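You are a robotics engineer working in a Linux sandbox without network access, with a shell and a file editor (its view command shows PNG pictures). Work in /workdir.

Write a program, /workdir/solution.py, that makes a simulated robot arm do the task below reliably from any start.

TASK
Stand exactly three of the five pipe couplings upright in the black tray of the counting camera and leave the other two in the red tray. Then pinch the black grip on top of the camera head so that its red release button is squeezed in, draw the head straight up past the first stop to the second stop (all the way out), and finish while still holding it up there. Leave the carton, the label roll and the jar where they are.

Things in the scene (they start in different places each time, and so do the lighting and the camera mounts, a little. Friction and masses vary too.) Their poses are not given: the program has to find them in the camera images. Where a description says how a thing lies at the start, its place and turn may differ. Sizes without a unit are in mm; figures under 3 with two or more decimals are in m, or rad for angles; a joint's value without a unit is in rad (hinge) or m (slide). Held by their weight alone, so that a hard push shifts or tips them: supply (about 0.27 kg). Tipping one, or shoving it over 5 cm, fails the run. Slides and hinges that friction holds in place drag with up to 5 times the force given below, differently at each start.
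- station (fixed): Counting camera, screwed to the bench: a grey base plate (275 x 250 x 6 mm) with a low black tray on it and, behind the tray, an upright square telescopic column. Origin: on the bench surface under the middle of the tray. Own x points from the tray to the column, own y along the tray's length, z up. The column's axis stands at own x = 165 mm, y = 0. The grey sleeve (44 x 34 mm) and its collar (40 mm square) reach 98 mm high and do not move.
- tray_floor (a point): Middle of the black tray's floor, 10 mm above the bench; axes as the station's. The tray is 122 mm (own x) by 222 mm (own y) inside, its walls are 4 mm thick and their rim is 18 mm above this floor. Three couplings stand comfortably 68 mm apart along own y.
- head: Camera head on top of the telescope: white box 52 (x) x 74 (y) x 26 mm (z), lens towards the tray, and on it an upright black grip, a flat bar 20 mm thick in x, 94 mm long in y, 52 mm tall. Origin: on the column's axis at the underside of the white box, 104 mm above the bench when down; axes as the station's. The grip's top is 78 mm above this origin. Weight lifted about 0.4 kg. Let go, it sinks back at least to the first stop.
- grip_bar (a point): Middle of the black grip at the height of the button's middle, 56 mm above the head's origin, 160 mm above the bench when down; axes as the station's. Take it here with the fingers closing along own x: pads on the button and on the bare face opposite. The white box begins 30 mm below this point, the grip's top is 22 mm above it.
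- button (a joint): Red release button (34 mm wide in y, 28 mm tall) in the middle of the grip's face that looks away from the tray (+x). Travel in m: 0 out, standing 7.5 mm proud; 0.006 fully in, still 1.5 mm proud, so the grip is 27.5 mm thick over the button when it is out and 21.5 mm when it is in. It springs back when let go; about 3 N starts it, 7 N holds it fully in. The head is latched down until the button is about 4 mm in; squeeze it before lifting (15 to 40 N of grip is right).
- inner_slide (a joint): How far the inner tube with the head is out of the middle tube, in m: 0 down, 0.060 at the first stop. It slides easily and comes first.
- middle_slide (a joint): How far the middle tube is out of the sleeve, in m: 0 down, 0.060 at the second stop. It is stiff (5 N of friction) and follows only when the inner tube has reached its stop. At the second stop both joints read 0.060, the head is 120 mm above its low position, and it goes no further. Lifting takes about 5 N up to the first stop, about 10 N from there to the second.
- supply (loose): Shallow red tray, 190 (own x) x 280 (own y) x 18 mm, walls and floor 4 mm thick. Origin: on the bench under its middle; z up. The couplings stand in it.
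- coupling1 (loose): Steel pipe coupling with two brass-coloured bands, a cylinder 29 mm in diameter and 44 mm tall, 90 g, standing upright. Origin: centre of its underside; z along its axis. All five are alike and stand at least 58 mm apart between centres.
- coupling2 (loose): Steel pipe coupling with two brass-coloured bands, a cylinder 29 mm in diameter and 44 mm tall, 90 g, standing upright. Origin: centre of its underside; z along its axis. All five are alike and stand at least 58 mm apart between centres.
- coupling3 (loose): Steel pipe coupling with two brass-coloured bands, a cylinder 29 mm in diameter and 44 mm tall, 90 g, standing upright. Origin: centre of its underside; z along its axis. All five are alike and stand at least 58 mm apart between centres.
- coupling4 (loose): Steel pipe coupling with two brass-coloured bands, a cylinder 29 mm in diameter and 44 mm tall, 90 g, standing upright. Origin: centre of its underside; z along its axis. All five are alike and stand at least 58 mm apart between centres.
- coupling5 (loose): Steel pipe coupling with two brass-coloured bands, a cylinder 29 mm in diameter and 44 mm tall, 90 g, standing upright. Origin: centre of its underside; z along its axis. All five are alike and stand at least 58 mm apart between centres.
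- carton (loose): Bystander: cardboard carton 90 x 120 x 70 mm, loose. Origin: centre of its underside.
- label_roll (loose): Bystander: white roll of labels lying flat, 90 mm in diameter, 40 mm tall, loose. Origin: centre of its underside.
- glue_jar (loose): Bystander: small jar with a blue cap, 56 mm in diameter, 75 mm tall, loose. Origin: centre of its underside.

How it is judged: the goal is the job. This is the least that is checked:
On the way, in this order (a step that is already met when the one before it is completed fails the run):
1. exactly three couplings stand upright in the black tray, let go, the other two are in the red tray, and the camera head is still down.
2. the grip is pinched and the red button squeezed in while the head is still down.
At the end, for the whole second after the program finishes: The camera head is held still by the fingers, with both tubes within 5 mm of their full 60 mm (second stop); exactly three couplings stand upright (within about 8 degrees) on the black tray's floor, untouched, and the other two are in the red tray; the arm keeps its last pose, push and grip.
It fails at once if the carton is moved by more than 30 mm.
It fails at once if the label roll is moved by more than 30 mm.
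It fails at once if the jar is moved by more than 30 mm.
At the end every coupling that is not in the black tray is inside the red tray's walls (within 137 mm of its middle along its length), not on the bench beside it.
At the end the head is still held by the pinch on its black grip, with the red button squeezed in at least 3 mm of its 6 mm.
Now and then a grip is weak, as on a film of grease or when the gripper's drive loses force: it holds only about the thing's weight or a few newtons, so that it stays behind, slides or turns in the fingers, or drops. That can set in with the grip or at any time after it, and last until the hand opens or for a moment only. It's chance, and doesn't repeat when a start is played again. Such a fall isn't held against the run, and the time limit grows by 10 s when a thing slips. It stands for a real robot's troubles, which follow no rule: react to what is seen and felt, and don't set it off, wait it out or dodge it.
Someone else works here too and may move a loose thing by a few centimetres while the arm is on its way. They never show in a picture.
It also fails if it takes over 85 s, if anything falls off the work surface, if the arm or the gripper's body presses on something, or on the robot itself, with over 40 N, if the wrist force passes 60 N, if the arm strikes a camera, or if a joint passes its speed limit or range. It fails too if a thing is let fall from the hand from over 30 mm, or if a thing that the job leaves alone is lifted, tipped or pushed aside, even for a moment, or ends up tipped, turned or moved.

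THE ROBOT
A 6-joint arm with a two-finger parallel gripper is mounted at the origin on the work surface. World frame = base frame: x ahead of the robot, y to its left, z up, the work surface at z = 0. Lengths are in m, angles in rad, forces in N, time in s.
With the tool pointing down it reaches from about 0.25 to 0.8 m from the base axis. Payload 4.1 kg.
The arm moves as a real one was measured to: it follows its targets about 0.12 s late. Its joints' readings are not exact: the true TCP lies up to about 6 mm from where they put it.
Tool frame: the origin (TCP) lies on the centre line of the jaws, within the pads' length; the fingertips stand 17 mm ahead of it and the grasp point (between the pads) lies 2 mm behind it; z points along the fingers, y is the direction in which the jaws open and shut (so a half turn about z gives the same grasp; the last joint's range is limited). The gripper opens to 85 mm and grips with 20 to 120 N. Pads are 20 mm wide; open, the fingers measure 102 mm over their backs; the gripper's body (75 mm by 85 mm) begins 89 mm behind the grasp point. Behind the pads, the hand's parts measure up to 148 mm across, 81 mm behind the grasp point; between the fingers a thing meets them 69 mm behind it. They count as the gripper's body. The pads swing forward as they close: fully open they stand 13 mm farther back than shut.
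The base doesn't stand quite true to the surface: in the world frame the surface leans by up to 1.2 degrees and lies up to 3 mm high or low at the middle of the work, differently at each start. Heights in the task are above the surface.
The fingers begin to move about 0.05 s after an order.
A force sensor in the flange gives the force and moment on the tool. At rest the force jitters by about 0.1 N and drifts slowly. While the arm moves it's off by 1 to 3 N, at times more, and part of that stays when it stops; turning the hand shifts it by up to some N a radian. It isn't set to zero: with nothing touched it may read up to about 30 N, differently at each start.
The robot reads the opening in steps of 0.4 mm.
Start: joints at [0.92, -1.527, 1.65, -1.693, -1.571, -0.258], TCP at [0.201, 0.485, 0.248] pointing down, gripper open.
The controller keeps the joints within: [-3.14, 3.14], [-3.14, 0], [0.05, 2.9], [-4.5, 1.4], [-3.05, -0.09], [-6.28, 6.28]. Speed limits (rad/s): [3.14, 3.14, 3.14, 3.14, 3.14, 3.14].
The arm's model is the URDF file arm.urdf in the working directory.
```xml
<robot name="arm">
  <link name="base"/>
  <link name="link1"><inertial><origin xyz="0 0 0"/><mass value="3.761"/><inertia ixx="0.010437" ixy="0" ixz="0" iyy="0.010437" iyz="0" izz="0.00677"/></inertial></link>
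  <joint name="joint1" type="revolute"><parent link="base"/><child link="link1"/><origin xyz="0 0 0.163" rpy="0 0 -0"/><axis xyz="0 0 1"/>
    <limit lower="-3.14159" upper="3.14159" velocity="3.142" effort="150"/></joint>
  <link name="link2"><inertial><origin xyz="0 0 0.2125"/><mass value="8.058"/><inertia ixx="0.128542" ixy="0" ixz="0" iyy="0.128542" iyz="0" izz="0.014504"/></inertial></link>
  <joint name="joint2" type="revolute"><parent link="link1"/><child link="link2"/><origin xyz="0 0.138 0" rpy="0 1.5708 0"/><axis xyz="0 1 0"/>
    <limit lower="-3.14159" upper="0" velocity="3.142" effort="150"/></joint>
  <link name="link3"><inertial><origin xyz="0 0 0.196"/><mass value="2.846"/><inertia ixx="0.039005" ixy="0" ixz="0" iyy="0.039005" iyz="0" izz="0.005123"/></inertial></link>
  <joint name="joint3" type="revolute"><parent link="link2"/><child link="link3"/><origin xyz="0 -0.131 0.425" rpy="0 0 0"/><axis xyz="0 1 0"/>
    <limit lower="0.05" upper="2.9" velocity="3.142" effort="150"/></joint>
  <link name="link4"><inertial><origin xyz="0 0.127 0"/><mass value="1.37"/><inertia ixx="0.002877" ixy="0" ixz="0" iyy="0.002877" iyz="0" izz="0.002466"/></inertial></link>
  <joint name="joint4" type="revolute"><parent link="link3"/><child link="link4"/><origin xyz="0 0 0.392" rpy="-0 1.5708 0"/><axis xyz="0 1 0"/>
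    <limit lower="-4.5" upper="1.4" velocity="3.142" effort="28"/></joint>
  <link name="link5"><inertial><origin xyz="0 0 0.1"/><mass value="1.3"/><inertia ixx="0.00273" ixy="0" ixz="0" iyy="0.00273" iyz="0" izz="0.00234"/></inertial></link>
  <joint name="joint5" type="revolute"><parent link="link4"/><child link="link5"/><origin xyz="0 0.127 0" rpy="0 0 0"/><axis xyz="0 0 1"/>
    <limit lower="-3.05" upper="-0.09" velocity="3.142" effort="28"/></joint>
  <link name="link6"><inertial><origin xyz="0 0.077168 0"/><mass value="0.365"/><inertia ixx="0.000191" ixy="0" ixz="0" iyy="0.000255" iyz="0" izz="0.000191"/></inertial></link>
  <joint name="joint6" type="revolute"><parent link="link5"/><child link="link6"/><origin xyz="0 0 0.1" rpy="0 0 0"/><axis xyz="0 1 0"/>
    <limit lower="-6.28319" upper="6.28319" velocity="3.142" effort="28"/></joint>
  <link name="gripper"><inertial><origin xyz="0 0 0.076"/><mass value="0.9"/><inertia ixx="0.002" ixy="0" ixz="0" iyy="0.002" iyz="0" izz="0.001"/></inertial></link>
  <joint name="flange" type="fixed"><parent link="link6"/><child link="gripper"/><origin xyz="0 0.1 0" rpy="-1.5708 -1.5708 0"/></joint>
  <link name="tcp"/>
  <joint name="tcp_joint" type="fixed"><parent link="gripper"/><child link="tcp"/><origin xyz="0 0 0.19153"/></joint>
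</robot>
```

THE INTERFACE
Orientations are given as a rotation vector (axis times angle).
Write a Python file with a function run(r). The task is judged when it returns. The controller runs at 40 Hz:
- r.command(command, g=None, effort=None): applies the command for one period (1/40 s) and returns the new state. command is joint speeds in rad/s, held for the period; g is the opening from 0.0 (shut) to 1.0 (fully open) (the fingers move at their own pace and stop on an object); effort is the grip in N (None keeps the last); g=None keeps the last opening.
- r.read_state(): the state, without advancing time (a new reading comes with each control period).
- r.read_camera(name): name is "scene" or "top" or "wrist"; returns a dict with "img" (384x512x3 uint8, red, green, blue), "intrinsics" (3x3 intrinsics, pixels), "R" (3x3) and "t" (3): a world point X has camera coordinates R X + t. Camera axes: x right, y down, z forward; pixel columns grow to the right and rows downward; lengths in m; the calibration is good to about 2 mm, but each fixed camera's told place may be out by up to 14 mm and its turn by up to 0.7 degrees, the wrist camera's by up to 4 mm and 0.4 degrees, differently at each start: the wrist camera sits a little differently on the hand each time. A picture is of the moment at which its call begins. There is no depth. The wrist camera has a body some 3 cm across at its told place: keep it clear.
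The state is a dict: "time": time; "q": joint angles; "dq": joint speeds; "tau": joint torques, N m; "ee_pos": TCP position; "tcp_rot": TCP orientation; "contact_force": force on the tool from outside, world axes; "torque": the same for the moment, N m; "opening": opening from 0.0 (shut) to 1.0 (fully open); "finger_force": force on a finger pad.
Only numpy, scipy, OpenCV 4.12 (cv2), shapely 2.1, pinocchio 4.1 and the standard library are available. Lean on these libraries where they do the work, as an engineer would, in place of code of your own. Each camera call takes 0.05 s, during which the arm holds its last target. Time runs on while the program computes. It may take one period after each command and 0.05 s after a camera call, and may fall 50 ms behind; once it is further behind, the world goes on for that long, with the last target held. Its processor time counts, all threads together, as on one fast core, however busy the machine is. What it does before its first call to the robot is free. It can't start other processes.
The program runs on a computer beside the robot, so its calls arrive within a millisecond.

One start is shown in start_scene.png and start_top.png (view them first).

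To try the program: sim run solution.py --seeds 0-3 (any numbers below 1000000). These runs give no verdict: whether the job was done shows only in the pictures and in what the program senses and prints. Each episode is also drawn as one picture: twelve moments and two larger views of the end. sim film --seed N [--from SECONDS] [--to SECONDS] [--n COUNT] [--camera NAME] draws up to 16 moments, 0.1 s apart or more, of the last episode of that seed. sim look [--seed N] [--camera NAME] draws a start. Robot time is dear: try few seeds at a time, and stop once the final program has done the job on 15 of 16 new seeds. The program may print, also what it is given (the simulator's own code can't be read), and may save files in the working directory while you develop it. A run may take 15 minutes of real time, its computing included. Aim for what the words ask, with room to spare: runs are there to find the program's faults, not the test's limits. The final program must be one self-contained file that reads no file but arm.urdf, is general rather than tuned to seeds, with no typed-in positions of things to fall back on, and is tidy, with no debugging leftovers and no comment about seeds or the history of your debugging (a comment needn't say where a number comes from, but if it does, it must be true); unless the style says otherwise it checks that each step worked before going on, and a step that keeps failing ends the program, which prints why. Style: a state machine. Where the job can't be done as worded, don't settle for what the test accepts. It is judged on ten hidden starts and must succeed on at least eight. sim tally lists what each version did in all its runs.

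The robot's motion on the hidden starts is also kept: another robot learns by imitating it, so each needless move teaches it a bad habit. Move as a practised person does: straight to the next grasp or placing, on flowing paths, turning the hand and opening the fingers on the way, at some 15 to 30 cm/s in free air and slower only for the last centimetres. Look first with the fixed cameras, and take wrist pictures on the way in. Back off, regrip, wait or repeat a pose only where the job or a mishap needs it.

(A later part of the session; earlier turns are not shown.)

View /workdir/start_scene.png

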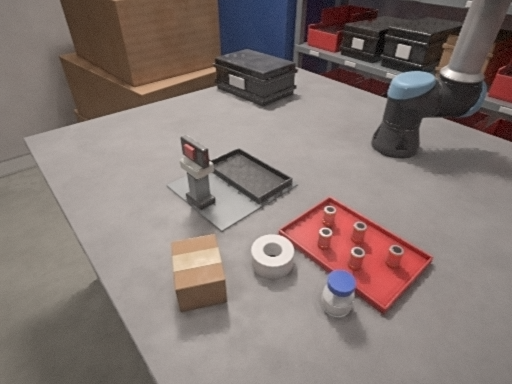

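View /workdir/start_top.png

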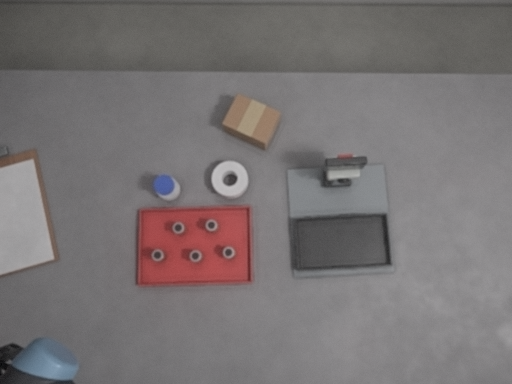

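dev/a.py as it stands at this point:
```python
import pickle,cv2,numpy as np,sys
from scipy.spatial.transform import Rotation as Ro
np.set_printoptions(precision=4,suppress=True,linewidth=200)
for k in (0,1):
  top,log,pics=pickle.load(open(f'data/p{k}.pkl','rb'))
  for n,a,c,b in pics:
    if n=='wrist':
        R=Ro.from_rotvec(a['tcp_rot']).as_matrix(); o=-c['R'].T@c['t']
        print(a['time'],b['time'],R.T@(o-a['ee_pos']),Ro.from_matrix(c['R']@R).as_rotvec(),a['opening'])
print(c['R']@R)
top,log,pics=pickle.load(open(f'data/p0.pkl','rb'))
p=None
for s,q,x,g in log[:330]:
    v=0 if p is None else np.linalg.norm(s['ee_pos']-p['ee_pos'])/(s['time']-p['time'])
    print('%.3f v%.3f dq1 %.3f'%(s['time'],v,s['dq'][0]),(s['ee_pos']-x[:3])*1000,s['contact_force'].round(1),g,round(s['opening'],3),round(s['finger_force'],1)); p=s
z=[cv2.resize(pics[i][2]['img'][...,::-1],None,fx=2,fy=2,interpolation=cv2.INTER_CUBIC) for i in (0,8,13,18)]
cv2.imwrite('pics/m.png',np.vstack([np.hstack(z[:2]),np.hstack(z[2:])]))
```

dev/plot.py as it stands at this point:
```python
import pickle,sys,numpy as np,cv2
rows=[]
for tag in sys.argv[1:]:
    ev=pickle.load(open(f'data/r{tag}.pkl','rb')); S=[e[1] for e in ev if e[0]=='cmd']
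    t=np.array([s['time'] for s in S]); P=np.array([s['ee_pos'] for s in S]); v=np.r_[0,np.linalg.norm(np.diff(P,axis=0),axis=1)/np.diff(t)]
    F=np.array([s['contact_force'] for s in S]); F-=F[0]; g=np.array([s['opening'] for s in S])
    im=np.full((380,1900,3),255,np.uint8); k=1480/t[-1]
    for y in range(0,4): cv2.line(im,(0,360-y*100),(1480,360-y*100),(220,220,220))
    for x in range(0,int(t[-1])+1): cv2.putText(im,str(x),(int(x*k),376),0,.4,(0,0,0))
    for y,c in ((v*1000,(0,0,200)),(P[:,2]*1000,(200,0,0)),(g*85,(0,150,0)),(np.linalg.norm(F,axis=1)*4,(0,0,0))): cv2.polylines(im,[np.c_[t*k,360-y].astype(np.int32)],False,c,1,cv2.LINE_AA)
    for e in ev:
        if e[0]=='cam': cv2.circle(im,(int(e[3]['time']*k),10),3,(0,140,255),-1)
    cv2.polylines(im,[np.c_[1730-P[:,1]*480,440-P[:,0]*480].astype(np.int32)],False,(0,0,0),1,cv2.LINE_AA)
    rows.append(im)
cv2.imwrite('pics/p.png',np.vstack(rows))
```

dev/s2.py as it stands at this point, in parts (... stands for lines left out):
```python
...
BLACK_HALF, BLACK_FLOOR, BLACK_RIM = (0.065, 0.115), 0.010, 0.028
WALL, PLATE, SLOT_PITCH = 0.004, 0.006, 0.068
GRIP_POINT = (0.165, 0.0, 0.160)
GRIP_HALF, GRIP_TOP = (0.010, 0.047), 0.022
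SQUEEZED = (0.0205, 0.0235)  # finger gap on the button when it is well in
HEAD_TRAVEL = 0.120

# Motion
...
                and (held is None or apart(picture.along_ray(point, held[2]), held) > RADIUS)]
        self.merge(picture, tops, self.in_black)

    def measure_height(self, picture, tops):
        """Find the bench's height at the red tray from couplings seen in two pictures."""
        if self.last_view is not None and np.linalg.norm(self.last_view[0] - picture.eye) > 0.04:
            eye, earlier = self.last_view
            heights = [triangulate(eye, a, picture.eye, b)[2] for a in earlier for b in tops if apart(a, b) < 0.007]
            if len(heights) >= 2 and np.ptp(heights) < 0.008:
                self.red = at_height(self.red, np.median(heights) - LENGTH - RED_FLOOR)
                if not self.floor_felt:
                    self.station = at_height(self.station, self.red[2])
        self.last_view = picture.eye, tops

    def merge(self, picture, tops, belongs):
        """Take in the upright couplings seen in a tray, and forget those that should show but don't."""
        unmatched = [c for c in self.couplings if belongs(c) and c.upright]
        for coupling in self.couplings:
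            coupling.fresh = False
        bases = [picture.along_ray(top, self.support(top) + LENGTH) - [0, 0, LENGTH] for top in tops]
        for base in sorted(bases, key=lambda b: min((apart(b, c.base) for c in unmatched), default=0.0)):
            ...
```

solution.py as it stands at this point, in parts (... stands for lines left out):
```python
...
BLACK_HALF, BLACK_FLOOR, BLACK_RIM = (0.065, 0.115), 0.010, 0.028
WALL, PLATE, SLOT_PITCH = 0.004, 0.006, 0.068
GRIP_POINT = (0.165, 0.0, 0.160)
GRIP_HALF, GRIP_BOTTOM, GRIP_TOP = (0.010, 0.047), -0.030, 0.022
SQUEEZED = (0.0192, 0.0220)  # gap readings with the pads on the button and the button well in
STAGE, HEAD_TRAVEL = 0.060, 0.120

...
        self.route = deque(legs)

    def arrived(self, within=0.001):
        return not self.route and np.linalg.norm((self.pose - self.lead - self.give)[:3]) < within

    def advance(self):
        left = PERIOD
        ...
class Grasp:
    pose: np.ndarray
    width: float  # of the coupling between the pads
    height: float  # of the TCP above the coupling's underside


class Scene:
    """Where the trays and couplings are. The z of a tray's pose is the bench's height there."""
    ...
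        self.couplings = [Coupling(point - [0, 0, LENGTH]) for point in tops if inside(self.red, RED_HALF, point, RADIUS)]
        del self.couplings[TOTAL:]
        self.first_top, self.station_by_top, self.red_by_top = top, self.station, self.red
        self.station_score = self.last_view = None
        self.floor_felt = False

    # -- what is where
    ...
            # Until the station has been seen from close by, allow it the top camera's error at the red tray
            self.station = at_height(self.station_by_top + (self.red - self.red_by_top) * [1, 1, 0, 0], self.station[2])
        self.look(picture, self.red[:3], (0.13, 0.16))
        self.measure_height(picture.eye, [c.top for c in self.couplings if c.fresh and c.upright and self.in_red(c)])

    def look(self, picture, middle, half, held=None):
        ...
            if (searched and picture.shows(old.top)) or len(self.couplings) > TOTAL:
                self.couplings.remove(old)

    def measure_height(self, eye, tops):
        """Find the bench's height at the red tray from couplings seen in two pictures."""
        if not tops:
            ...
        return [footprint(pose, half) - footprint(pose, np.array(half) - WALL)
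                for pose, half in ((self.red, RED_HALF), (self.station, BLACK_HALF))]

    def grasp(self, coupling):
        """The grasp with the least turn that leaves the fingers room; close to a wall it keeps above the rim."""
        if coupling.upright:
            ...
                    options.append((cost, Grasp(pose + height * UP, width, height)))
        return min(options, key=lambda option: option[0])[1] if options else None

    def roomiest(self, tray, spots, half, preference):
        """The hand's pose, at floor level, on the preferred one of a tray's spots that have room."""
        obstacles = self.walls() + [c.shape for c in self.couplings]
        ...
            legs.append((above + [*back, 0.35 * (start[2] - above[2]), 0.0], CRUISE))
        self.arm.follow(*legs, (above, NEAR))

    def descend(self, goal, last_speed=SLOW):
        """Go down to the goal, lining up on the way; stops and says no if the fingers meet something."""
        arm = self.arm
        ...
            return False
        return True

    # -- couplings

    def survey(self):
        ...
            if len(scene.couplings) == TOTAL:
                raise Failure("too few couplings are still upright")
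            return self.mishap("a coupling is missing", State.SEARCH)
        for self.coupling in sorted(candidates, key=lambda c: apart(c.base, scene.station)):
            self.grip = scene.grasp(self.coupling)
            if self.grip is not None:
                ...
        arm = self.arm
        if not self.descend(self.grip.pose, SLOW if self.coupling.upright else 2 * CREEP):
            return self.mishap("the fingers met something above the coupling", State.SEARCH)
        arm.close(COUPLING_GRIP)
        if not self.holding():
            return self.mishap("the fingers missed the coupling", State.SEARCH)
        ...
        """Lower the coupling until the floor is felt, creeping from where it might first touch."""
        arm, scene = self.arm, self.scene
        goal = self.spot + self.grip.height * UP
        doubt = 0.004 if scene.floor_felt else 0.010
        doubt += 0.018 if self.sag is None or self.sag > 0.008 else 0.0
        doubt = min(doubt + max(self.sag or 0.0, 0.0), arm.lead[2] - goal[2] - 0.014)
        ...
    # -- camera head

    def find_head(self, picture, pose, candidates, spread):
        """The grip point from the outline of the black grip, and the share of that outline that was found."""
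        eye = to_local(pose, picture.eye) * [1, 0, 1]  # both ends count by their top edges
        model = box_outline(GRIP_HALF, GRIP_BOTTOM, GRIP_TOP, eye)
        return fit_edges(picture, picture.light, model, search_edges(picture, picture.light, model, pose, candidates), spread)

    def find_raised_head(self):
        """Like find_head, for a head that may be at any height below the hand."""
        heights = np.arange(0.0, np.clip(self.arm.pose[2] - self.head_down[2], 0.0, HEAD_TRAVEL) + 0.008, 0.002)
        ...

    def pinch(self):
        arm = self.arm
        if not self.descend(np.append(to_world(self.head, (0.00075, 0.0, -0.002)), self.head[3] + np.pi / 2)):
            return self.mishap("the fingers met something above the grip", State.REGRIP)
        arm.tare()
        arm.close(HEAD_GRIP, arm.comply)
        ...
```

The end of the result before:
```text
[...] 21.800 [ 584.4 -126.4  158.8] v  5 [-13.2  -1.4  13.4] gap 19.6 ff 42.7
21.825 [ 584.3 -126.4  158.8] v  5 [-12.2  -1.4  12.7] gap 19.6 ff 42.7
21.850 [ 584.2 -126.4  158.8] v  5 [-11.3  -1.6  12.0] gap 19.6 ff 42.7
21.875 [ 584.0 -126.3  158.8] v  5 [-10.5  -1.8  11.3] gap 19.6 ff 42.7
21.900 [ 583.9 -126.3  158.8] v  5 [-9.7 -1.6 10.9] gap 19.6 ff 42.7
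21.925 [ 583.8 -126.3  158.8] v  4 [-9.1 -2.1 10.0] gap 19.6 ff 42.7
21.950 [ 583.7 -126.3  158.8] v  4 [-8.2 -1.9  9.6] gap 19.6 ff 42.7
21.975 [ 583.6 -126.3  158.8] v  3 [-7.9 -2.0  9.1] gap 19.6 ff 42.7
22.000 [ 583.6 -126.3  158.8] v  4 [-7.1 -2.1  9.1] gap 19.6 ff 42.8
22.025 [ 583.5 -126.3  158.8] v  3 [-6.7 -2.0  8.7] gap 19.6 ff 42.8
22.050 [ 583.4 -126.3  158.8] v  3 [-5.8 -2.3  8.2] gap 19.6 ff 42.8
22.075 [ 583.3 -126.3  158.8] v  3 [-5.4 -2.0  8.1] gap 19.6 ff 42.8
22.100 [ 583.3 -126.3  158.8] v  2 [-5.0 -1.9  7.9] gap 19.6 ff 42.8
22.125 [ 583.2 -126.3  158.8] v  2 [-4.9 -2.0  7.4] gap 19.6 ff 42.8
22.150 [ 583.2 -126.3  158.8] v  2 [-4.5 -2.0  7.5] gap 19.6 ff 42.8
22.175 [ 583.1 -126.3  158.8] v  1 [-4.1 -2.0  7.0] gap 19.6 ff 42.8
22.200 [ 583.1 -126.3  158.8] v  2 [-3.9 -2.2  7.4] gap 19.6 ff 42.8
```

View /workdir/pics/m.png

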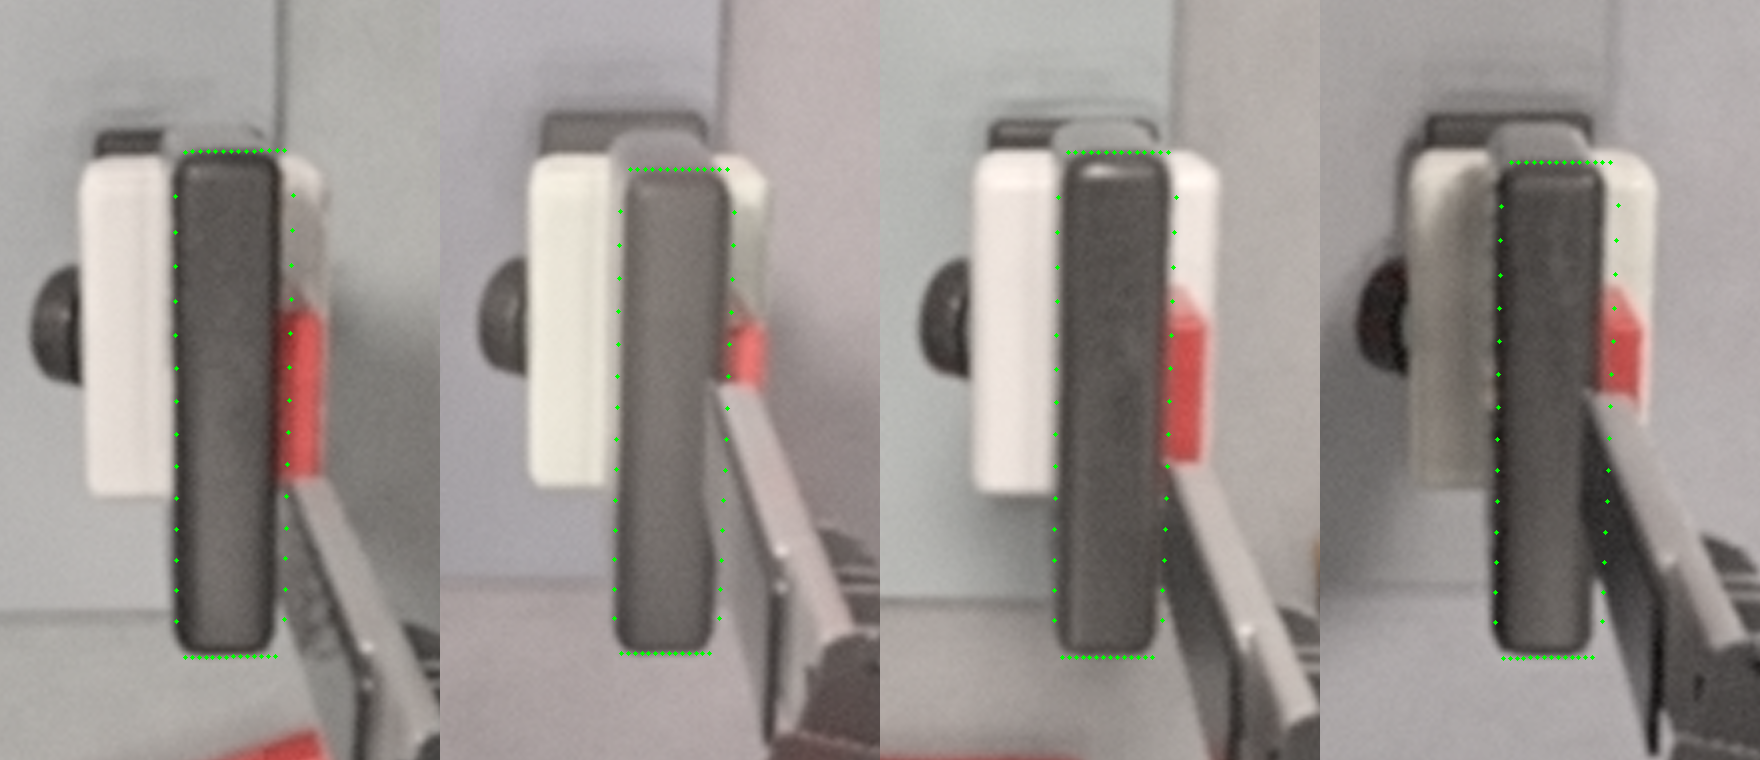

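```bash
cd /workdir; python3 - <<'E'
s=open('solution.py').read()
def rep(a,b):
    global s
    assert s.count(a)==1,a
    s=s.replace(a,b)
def between(a,b,new):
    global s
    i=s.index(a); j=s.index(b,i); s=s[:i]+new+s[j:]
rep("GRIP_HALF, GRIP_BOTTOM, GRIP_TOP = (0.010, 0.047), -0.030, 0.022\n","GRIP_HALF, GRIP_TOP = (0.010, 0.047), 0.022\nBEVEL = 0.0006  # by which its rounded edges make the grip's top look smaller\n")
rep("(0.0192, 0.0220)","(0.0189, 0.0220)")
between("        eye = to_local(pose, picture.eye) * [1, 0, 1]","    def find_raised_head",'''        model = box_outline(np.array(GRIP_HALF) - BEVEL, GRIP_TOP, GRIP_TOP, np.zeros(3))
        pose = search_edges(picture, picture.light, model, pose, candidates)
        return fit_edges(picture, picture.light, model, pose, spread)

''')
rep("outline of the black grip, and","outline of the grip's top, and")
rep('''        return not self.route and np.linalg.norm((self.pose - self.lead - self.give)[:3]) < within
''','''        behind = np.linalg.norm((np.array([self.pose, self.target]) - self.lead - self.give)[:, :3], axis=1)
        return not self.route and behind[0] < within and behind[1] < within / 3
''')
rep("    height: float  # of the TCP above the coupling's underside\n","    height: float  # of the TCP above the coupling's underside\n    cost: float  # of the turn it takes and the lack of room\n")
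rep("        self.station_score = self.last_view = None\n","        self.station_score, self.views = None, deque(maxlen=2)\n")
rep("self.measure_height(picture.eye, [c.top","self.measure_height(picture, [c.top")
between("    def measure_height","    def hints",'''    def measure_height(self, picture, tops):
        """Find the bench's height at the red tray from couplings also seen a moment ago, with the hand turned alike."""
        heights = [triangulate(earlier.eye, a, picture.eye, b)[2] for earlier, earlier_tops in self.views
                   if np.linalg.norm(earlier.eye - picture.eye) > 0.03 and earlier.R[0] @ picture.R[0] > 0.99
                   for a in earlier_tops for b in tops if apart(a, b) < 0.006]
        self.views.append((picture, tops))
        bench = np.median(heights) - LENGTH - RED_FLOOR if heights else np.inf
        if abs(bench) < 0.014:
            for coupling in filter(self.in_red, self.couplings):
                top = picture.along_ray(coupling.top, coupling.top[2] + bench - self.red[2])
                coupling.base = np.append((top if coupling.fresh else coupling.base)[:2], bench + RED_FLOOR)
            self.red = at_height(self.red, bench)
            if not self.floor_felt:
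                self.station = at_height(self.station, bench)

''')
between("    def grasp(self, coupling):","    def roomiest",'''    def grasp(self, coupling, planned=None):
        """The grasp with the least turn that leaves the fingers room; one already planned is favoured."""
        if coupling.upright:
            ways = [(change, 2 * RADIUS) for change in np.radians(np.arange(-75, 91, 15))]
        else:
            across = coupling.heading - self.hand_yaw
            ways = [((change + np.pi / 2) % np.pi - np.pi / 2, width)
                    for change, width in ((across, 2 * RADIUS), (across + np.pi / 2, LENGTH))]
        others = [c.shape for c in self.couplings if c is not coupling]
        if self.in_red(coupling):
            others.append(footprint(self.red, np.array(RED_HALF) + 0.005).exterior)  # bystanders may stand beyond
        walls, head = self.walls(), self.head_shape()
        red_nearer = coupling.shape.distance(walls[0]) < coupling.shape.distance(walls[1])
        over_rim = (self.red[2] + RED_RIM if red_nearer else self.station[2] + BLACK_RIM) - coupling.base[2] + 0.019
        options = []
        for change, width in ways:
            pose = np.append(coupling.base, self.hand_yaw + change)
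            if hand(pose).distance(head) < 0.002:
                continue
            kept = planned is not None and abs(pose[3] - planned.pose[3]) < 0.13
            # Close to a wall the fingertips can keep above its rim instead
            levels = [(HOLD_UPRIGHT if coupling.upright else HOLD_LYING, others + walls, 0.0)]
            if coupling.upright or (width == LENGTH and over_rim < 0.042):
                levels.append((over_rim, others, 0.3 if coupling.upright else 2.0))
            for height, obstacles, penalty in levels:
                room = shapely.distance(fingers(pose, width + PLAY), obstacles).min(initial=1.0)
                if room > 0.001:
                    cost = abs(change) + penalty + 400.0 * max(0.0, 0.007 - room) - 1.2 * kept
                    options.append(Grasp(pose + height * UP, width, height, cost))
        return min(options, key=lambda option: option.cost, default=None)

''')
between("    def descend(self","    # -- couplings",'''    def descend_to(self, goal, last_speed=SLOW):
        """Head down to the goal, lining up with it first."""
        lined_up = max(self.arm.lead[2] - 0.008, goal[2])
        self.arm.follow((at_height(goal, lined_up), NEAR), (at_height(goal, min(lined_up, goal[2] + 0.012)), NEAR),
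                        (goal, last_speed))

    def landed(self):
        """Finish a descent; stops and says no if the fingers meet something."""
        arm = self.arm
        arm.tare()
        arm.wait(lambda: arm.arrived(0.003) or arm.force[2] > 7.0)
        if not arm.arrived(0.003):
            arm.halt()
            return False
        return True

''')
between("        for self.coupling in sorted(candidates","        arm.close(COUPLING_GRIP)",'''        options = [(c, grip) for c in candidates if (grip := scene.grasp(c)) is not None]
        if not options:
            raise Failure("there is no room for the hand at the coupling")
        self.coupling, self.grip = min(options, key=lambda option: option[1].cost + 4.0 * apart(option[0].base, scene.station))
        return State.REACH

    def look_at_coupling(self):
        """Update the grasp from a wrist picture; says whether the coupling is still there to be taken."""
        scene, coupling = self.scene, self.coupling
        if scene.in_red(coupling):
            scene.look_at_red(self.arm.wrist_picture())
        else:
            scene.look(self.arm.wrist_picture(), coupling.base, (0.12, 0.12))
        self.grip = scene.grasp(coupling, self.grip)
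        wanted = coupling in scene.strays() or (coupling.upright and scene.in_red(coupling))
        return coupling in scene.couplings and wanted and self.grip is not None

    def reach(self):
        """Go to above the coupling, looking on the way, until it has been seen from close by."""
        arm = self.arm
        for lead_within, tool_within in ((0.04, 1.0), (0.001, 0.04), (0.001, 0.008)):
            aim, arm.opening = self.grip.pose, self.grip.width + PLAY
            self.cross_to(aim)
            arm.wait(lambda: apart(arm.lead, aim) < lead_within and apart(arm.pose, aim) < tool_within)
            if not self.look_at_coupling():
                return self.mishap("the coupling has moved", State.CHOOSE)
            if self.coupling.fresh and apart(arm.pose, aim) < 0.04:
                return State.GRASP
        self.scene.couplings.remove(self.coupling)
        return self.mishap("the coupling is not in sight", State.SEARCH)

    def grasp(self):
        """Go down round the coupling, with a last look as the descent begins, and close on it."""
        arm = self.arm
        aim, arm.opening = self.grip.pose, self.grip.width + PLAY
        last_speed = SLOW if self.coupling.upright else 2 * CREEP
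        self.descend_to(aim, last_speed)
        arm.wait(lambda: apart(arm.pose, aim) < 0.008 and abs(arm.pose[3] - aim[3]) < 0.15)
        if not self.look_at_coupling() or apart(aim, self.grip.pose) > 0.007 or abs(aim[3] - self.grip.pose[3]) > 0.2:
            arm.halt()
            return self.mishap("the coupling has moved", State.CHOOSE)
        self.descend_to(self.grip.pose, last_speed)
        if not self.landed():
            return self.mishap("the fingers met something above the coupling", State.SEARCH)
''')
rep('''        if not self.descend(np.append(to_world(self.head, (0.00075, 0.0, -0.002)), self.head[3] + np.pi / 2)):
''','''        self.descend_to(np.append(to_world(self.head, (0.00075, 0.0, -0.002)), self.head[3] + np.pi / 2))
        if not self.landed():
''')
rep("doubt = 0.004 if","doubt = 0.005 if")
open('solution.py','w').write(s)
E
sim run dev/rec.py --seeds 2-5 | tee /tmp/o; python3 dev/plot.py $(grep -oP 'saved \K\d+' /tmp/o)
```

View /workdir/pics/p.png

```text
seed 2: ran (25.05 s)
  peaks (forces smoothed over 0.04 s; joint_speed as a share of its limit): {'wrist_N': 21.43, 'joint_speed': 0.27}
  printed:
    Done: three couplings stand in the black tray and the head is held at the second stop.
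    surve@0.0 choos@0.0 reach@0.0 grasp@2.7 carry@3.8 (sag 0.1) set_d@5.4 (z 6.5/11.9) choos@6.5 reach@6.5 grasp@8.4 carry@9.6 (sag 0.6) set_d@11.3 (z 5.7/10.7) choos@12.7 reach@12.7 grasp@14.3 carry@15.5 (sag -0.2) set_d@16.9 (z 2.4/5.2) choos@18.5 appro@18.5 (head [-1.7 -4.6 -1.8]) pinch@19.9 draw@21.2 hold@23.1 (drag 13.9 lift 121.2 pull 14.1 gap 19.6)
    saved 0531
    stalls []
seed 3: ran (24.67 s)
  peaks (forces smoothed over 0.04 s; joint_speed as a share of its limit): {'wrist_N': 22.95, 'joint_speed': 0.31}
  printed:
    Done: three couplings stand in the black tray and the head is held at the second stop.
    surve@0.0 choos@0.0 reach@0.0 grasp@2.1 carry@3.2 (sag 0.9) set_d@5.0 (z 0.2/-1.3) choos@6.6 reach@6.6 grasp@8.6 carry@9.8 (sag 0.3) set_d@11.5 (z 0.7/-1.8) choos@12.8 reach@12.8 grasp@14.4 carry@15.5 (sag 0.3) set_d@16.9 (z 0.9/-2.7) choos@18.2 appro@18.2 (head [0.7 0.6 0.4]) pinch@19.6 draw@20.8 hold@22.8 (drag 14.0 lift 121.4 pull 14.8 gap 19.6)
    saved 5526
    stalls []
seed 4: ran (26.02 s)
  peaks (forces smoothed over 0.04 s; joint_speed as a share of its limit): {'wrist_N': 24.75, 'joint_speed': 0.27}
  printed:
    Done: three couplings stand in the black tray and the head is held at the second stop.
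    surve@0.0 choos@0.0 reach@0.0 grasp@2.7 carry@3.8 (sag -0.1) set_d@5.5 (z 10.1/9.5) choos@7.0 reach@7.0 grasp@8.9 carry@10.0 (sag 0.5) set_d@11.6 (z 10.9/10.2) choos@12.8 reach@12.8 grasp@14.6 carry@15.7 (sag None) set_d@17.1 (z 10.9/9.9) choos@19.4 appro@19.4 (head [ 0.2 -6.4 -6. ]) pinch@20.9 draw@22.1 hold@24.1 (drag 17.6 lift 121.5 pull 14.6 gap 19.6)
    saved 6196
    stalls []
seed 5: ran (25.1 s)
  peaks (forces smoothed over 0.04 s; joint_speed as a share of its limit): {'wrist_N': 24.07, 'joint_speed': 0.26}
  printed:
    9.9 s: the grip on the coupling is weak
    Done: three couplings stand in the black tray and the head is held at the second stop.
    surve@0.0 choos@0.0 reach@0.0 grasp@2.2 carry@3.3 (sag -0.1) set_d@4.8 (z 7.2/2.1) choos@6.6 reach@6.6 grasp@8.5 carry@9.6 (sag -0.1) grasp@9.9 carry@10.4 (sag 0.2) set_d@12.0 (z 6.6/1.7) choos@13.2 reach@13.2 grasp@14.9 carry@16.0 (sag 0.3) set_d@17.4 (z 7.3/2.6) choos@18.6 appro@18.6 (head [-0.9 -0.8 -5.2]) pinch@20.1 draw@21.2 hold@23.2 (drag 17.7 lift 121.3 pull 14.8 gap 19.6)
    saved 6581
    stalls []
seed 2 drawn, picture: /workdir/pics/film_26_2.png
seed 3 drawn, picture: /workdir/pics/film_26_3.png
seed 4 drawn, picture: /workdir/pics/film_26_4.png
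seed 5 drawn, picture: /workdir/pics/film_26_5.png
4 run
```

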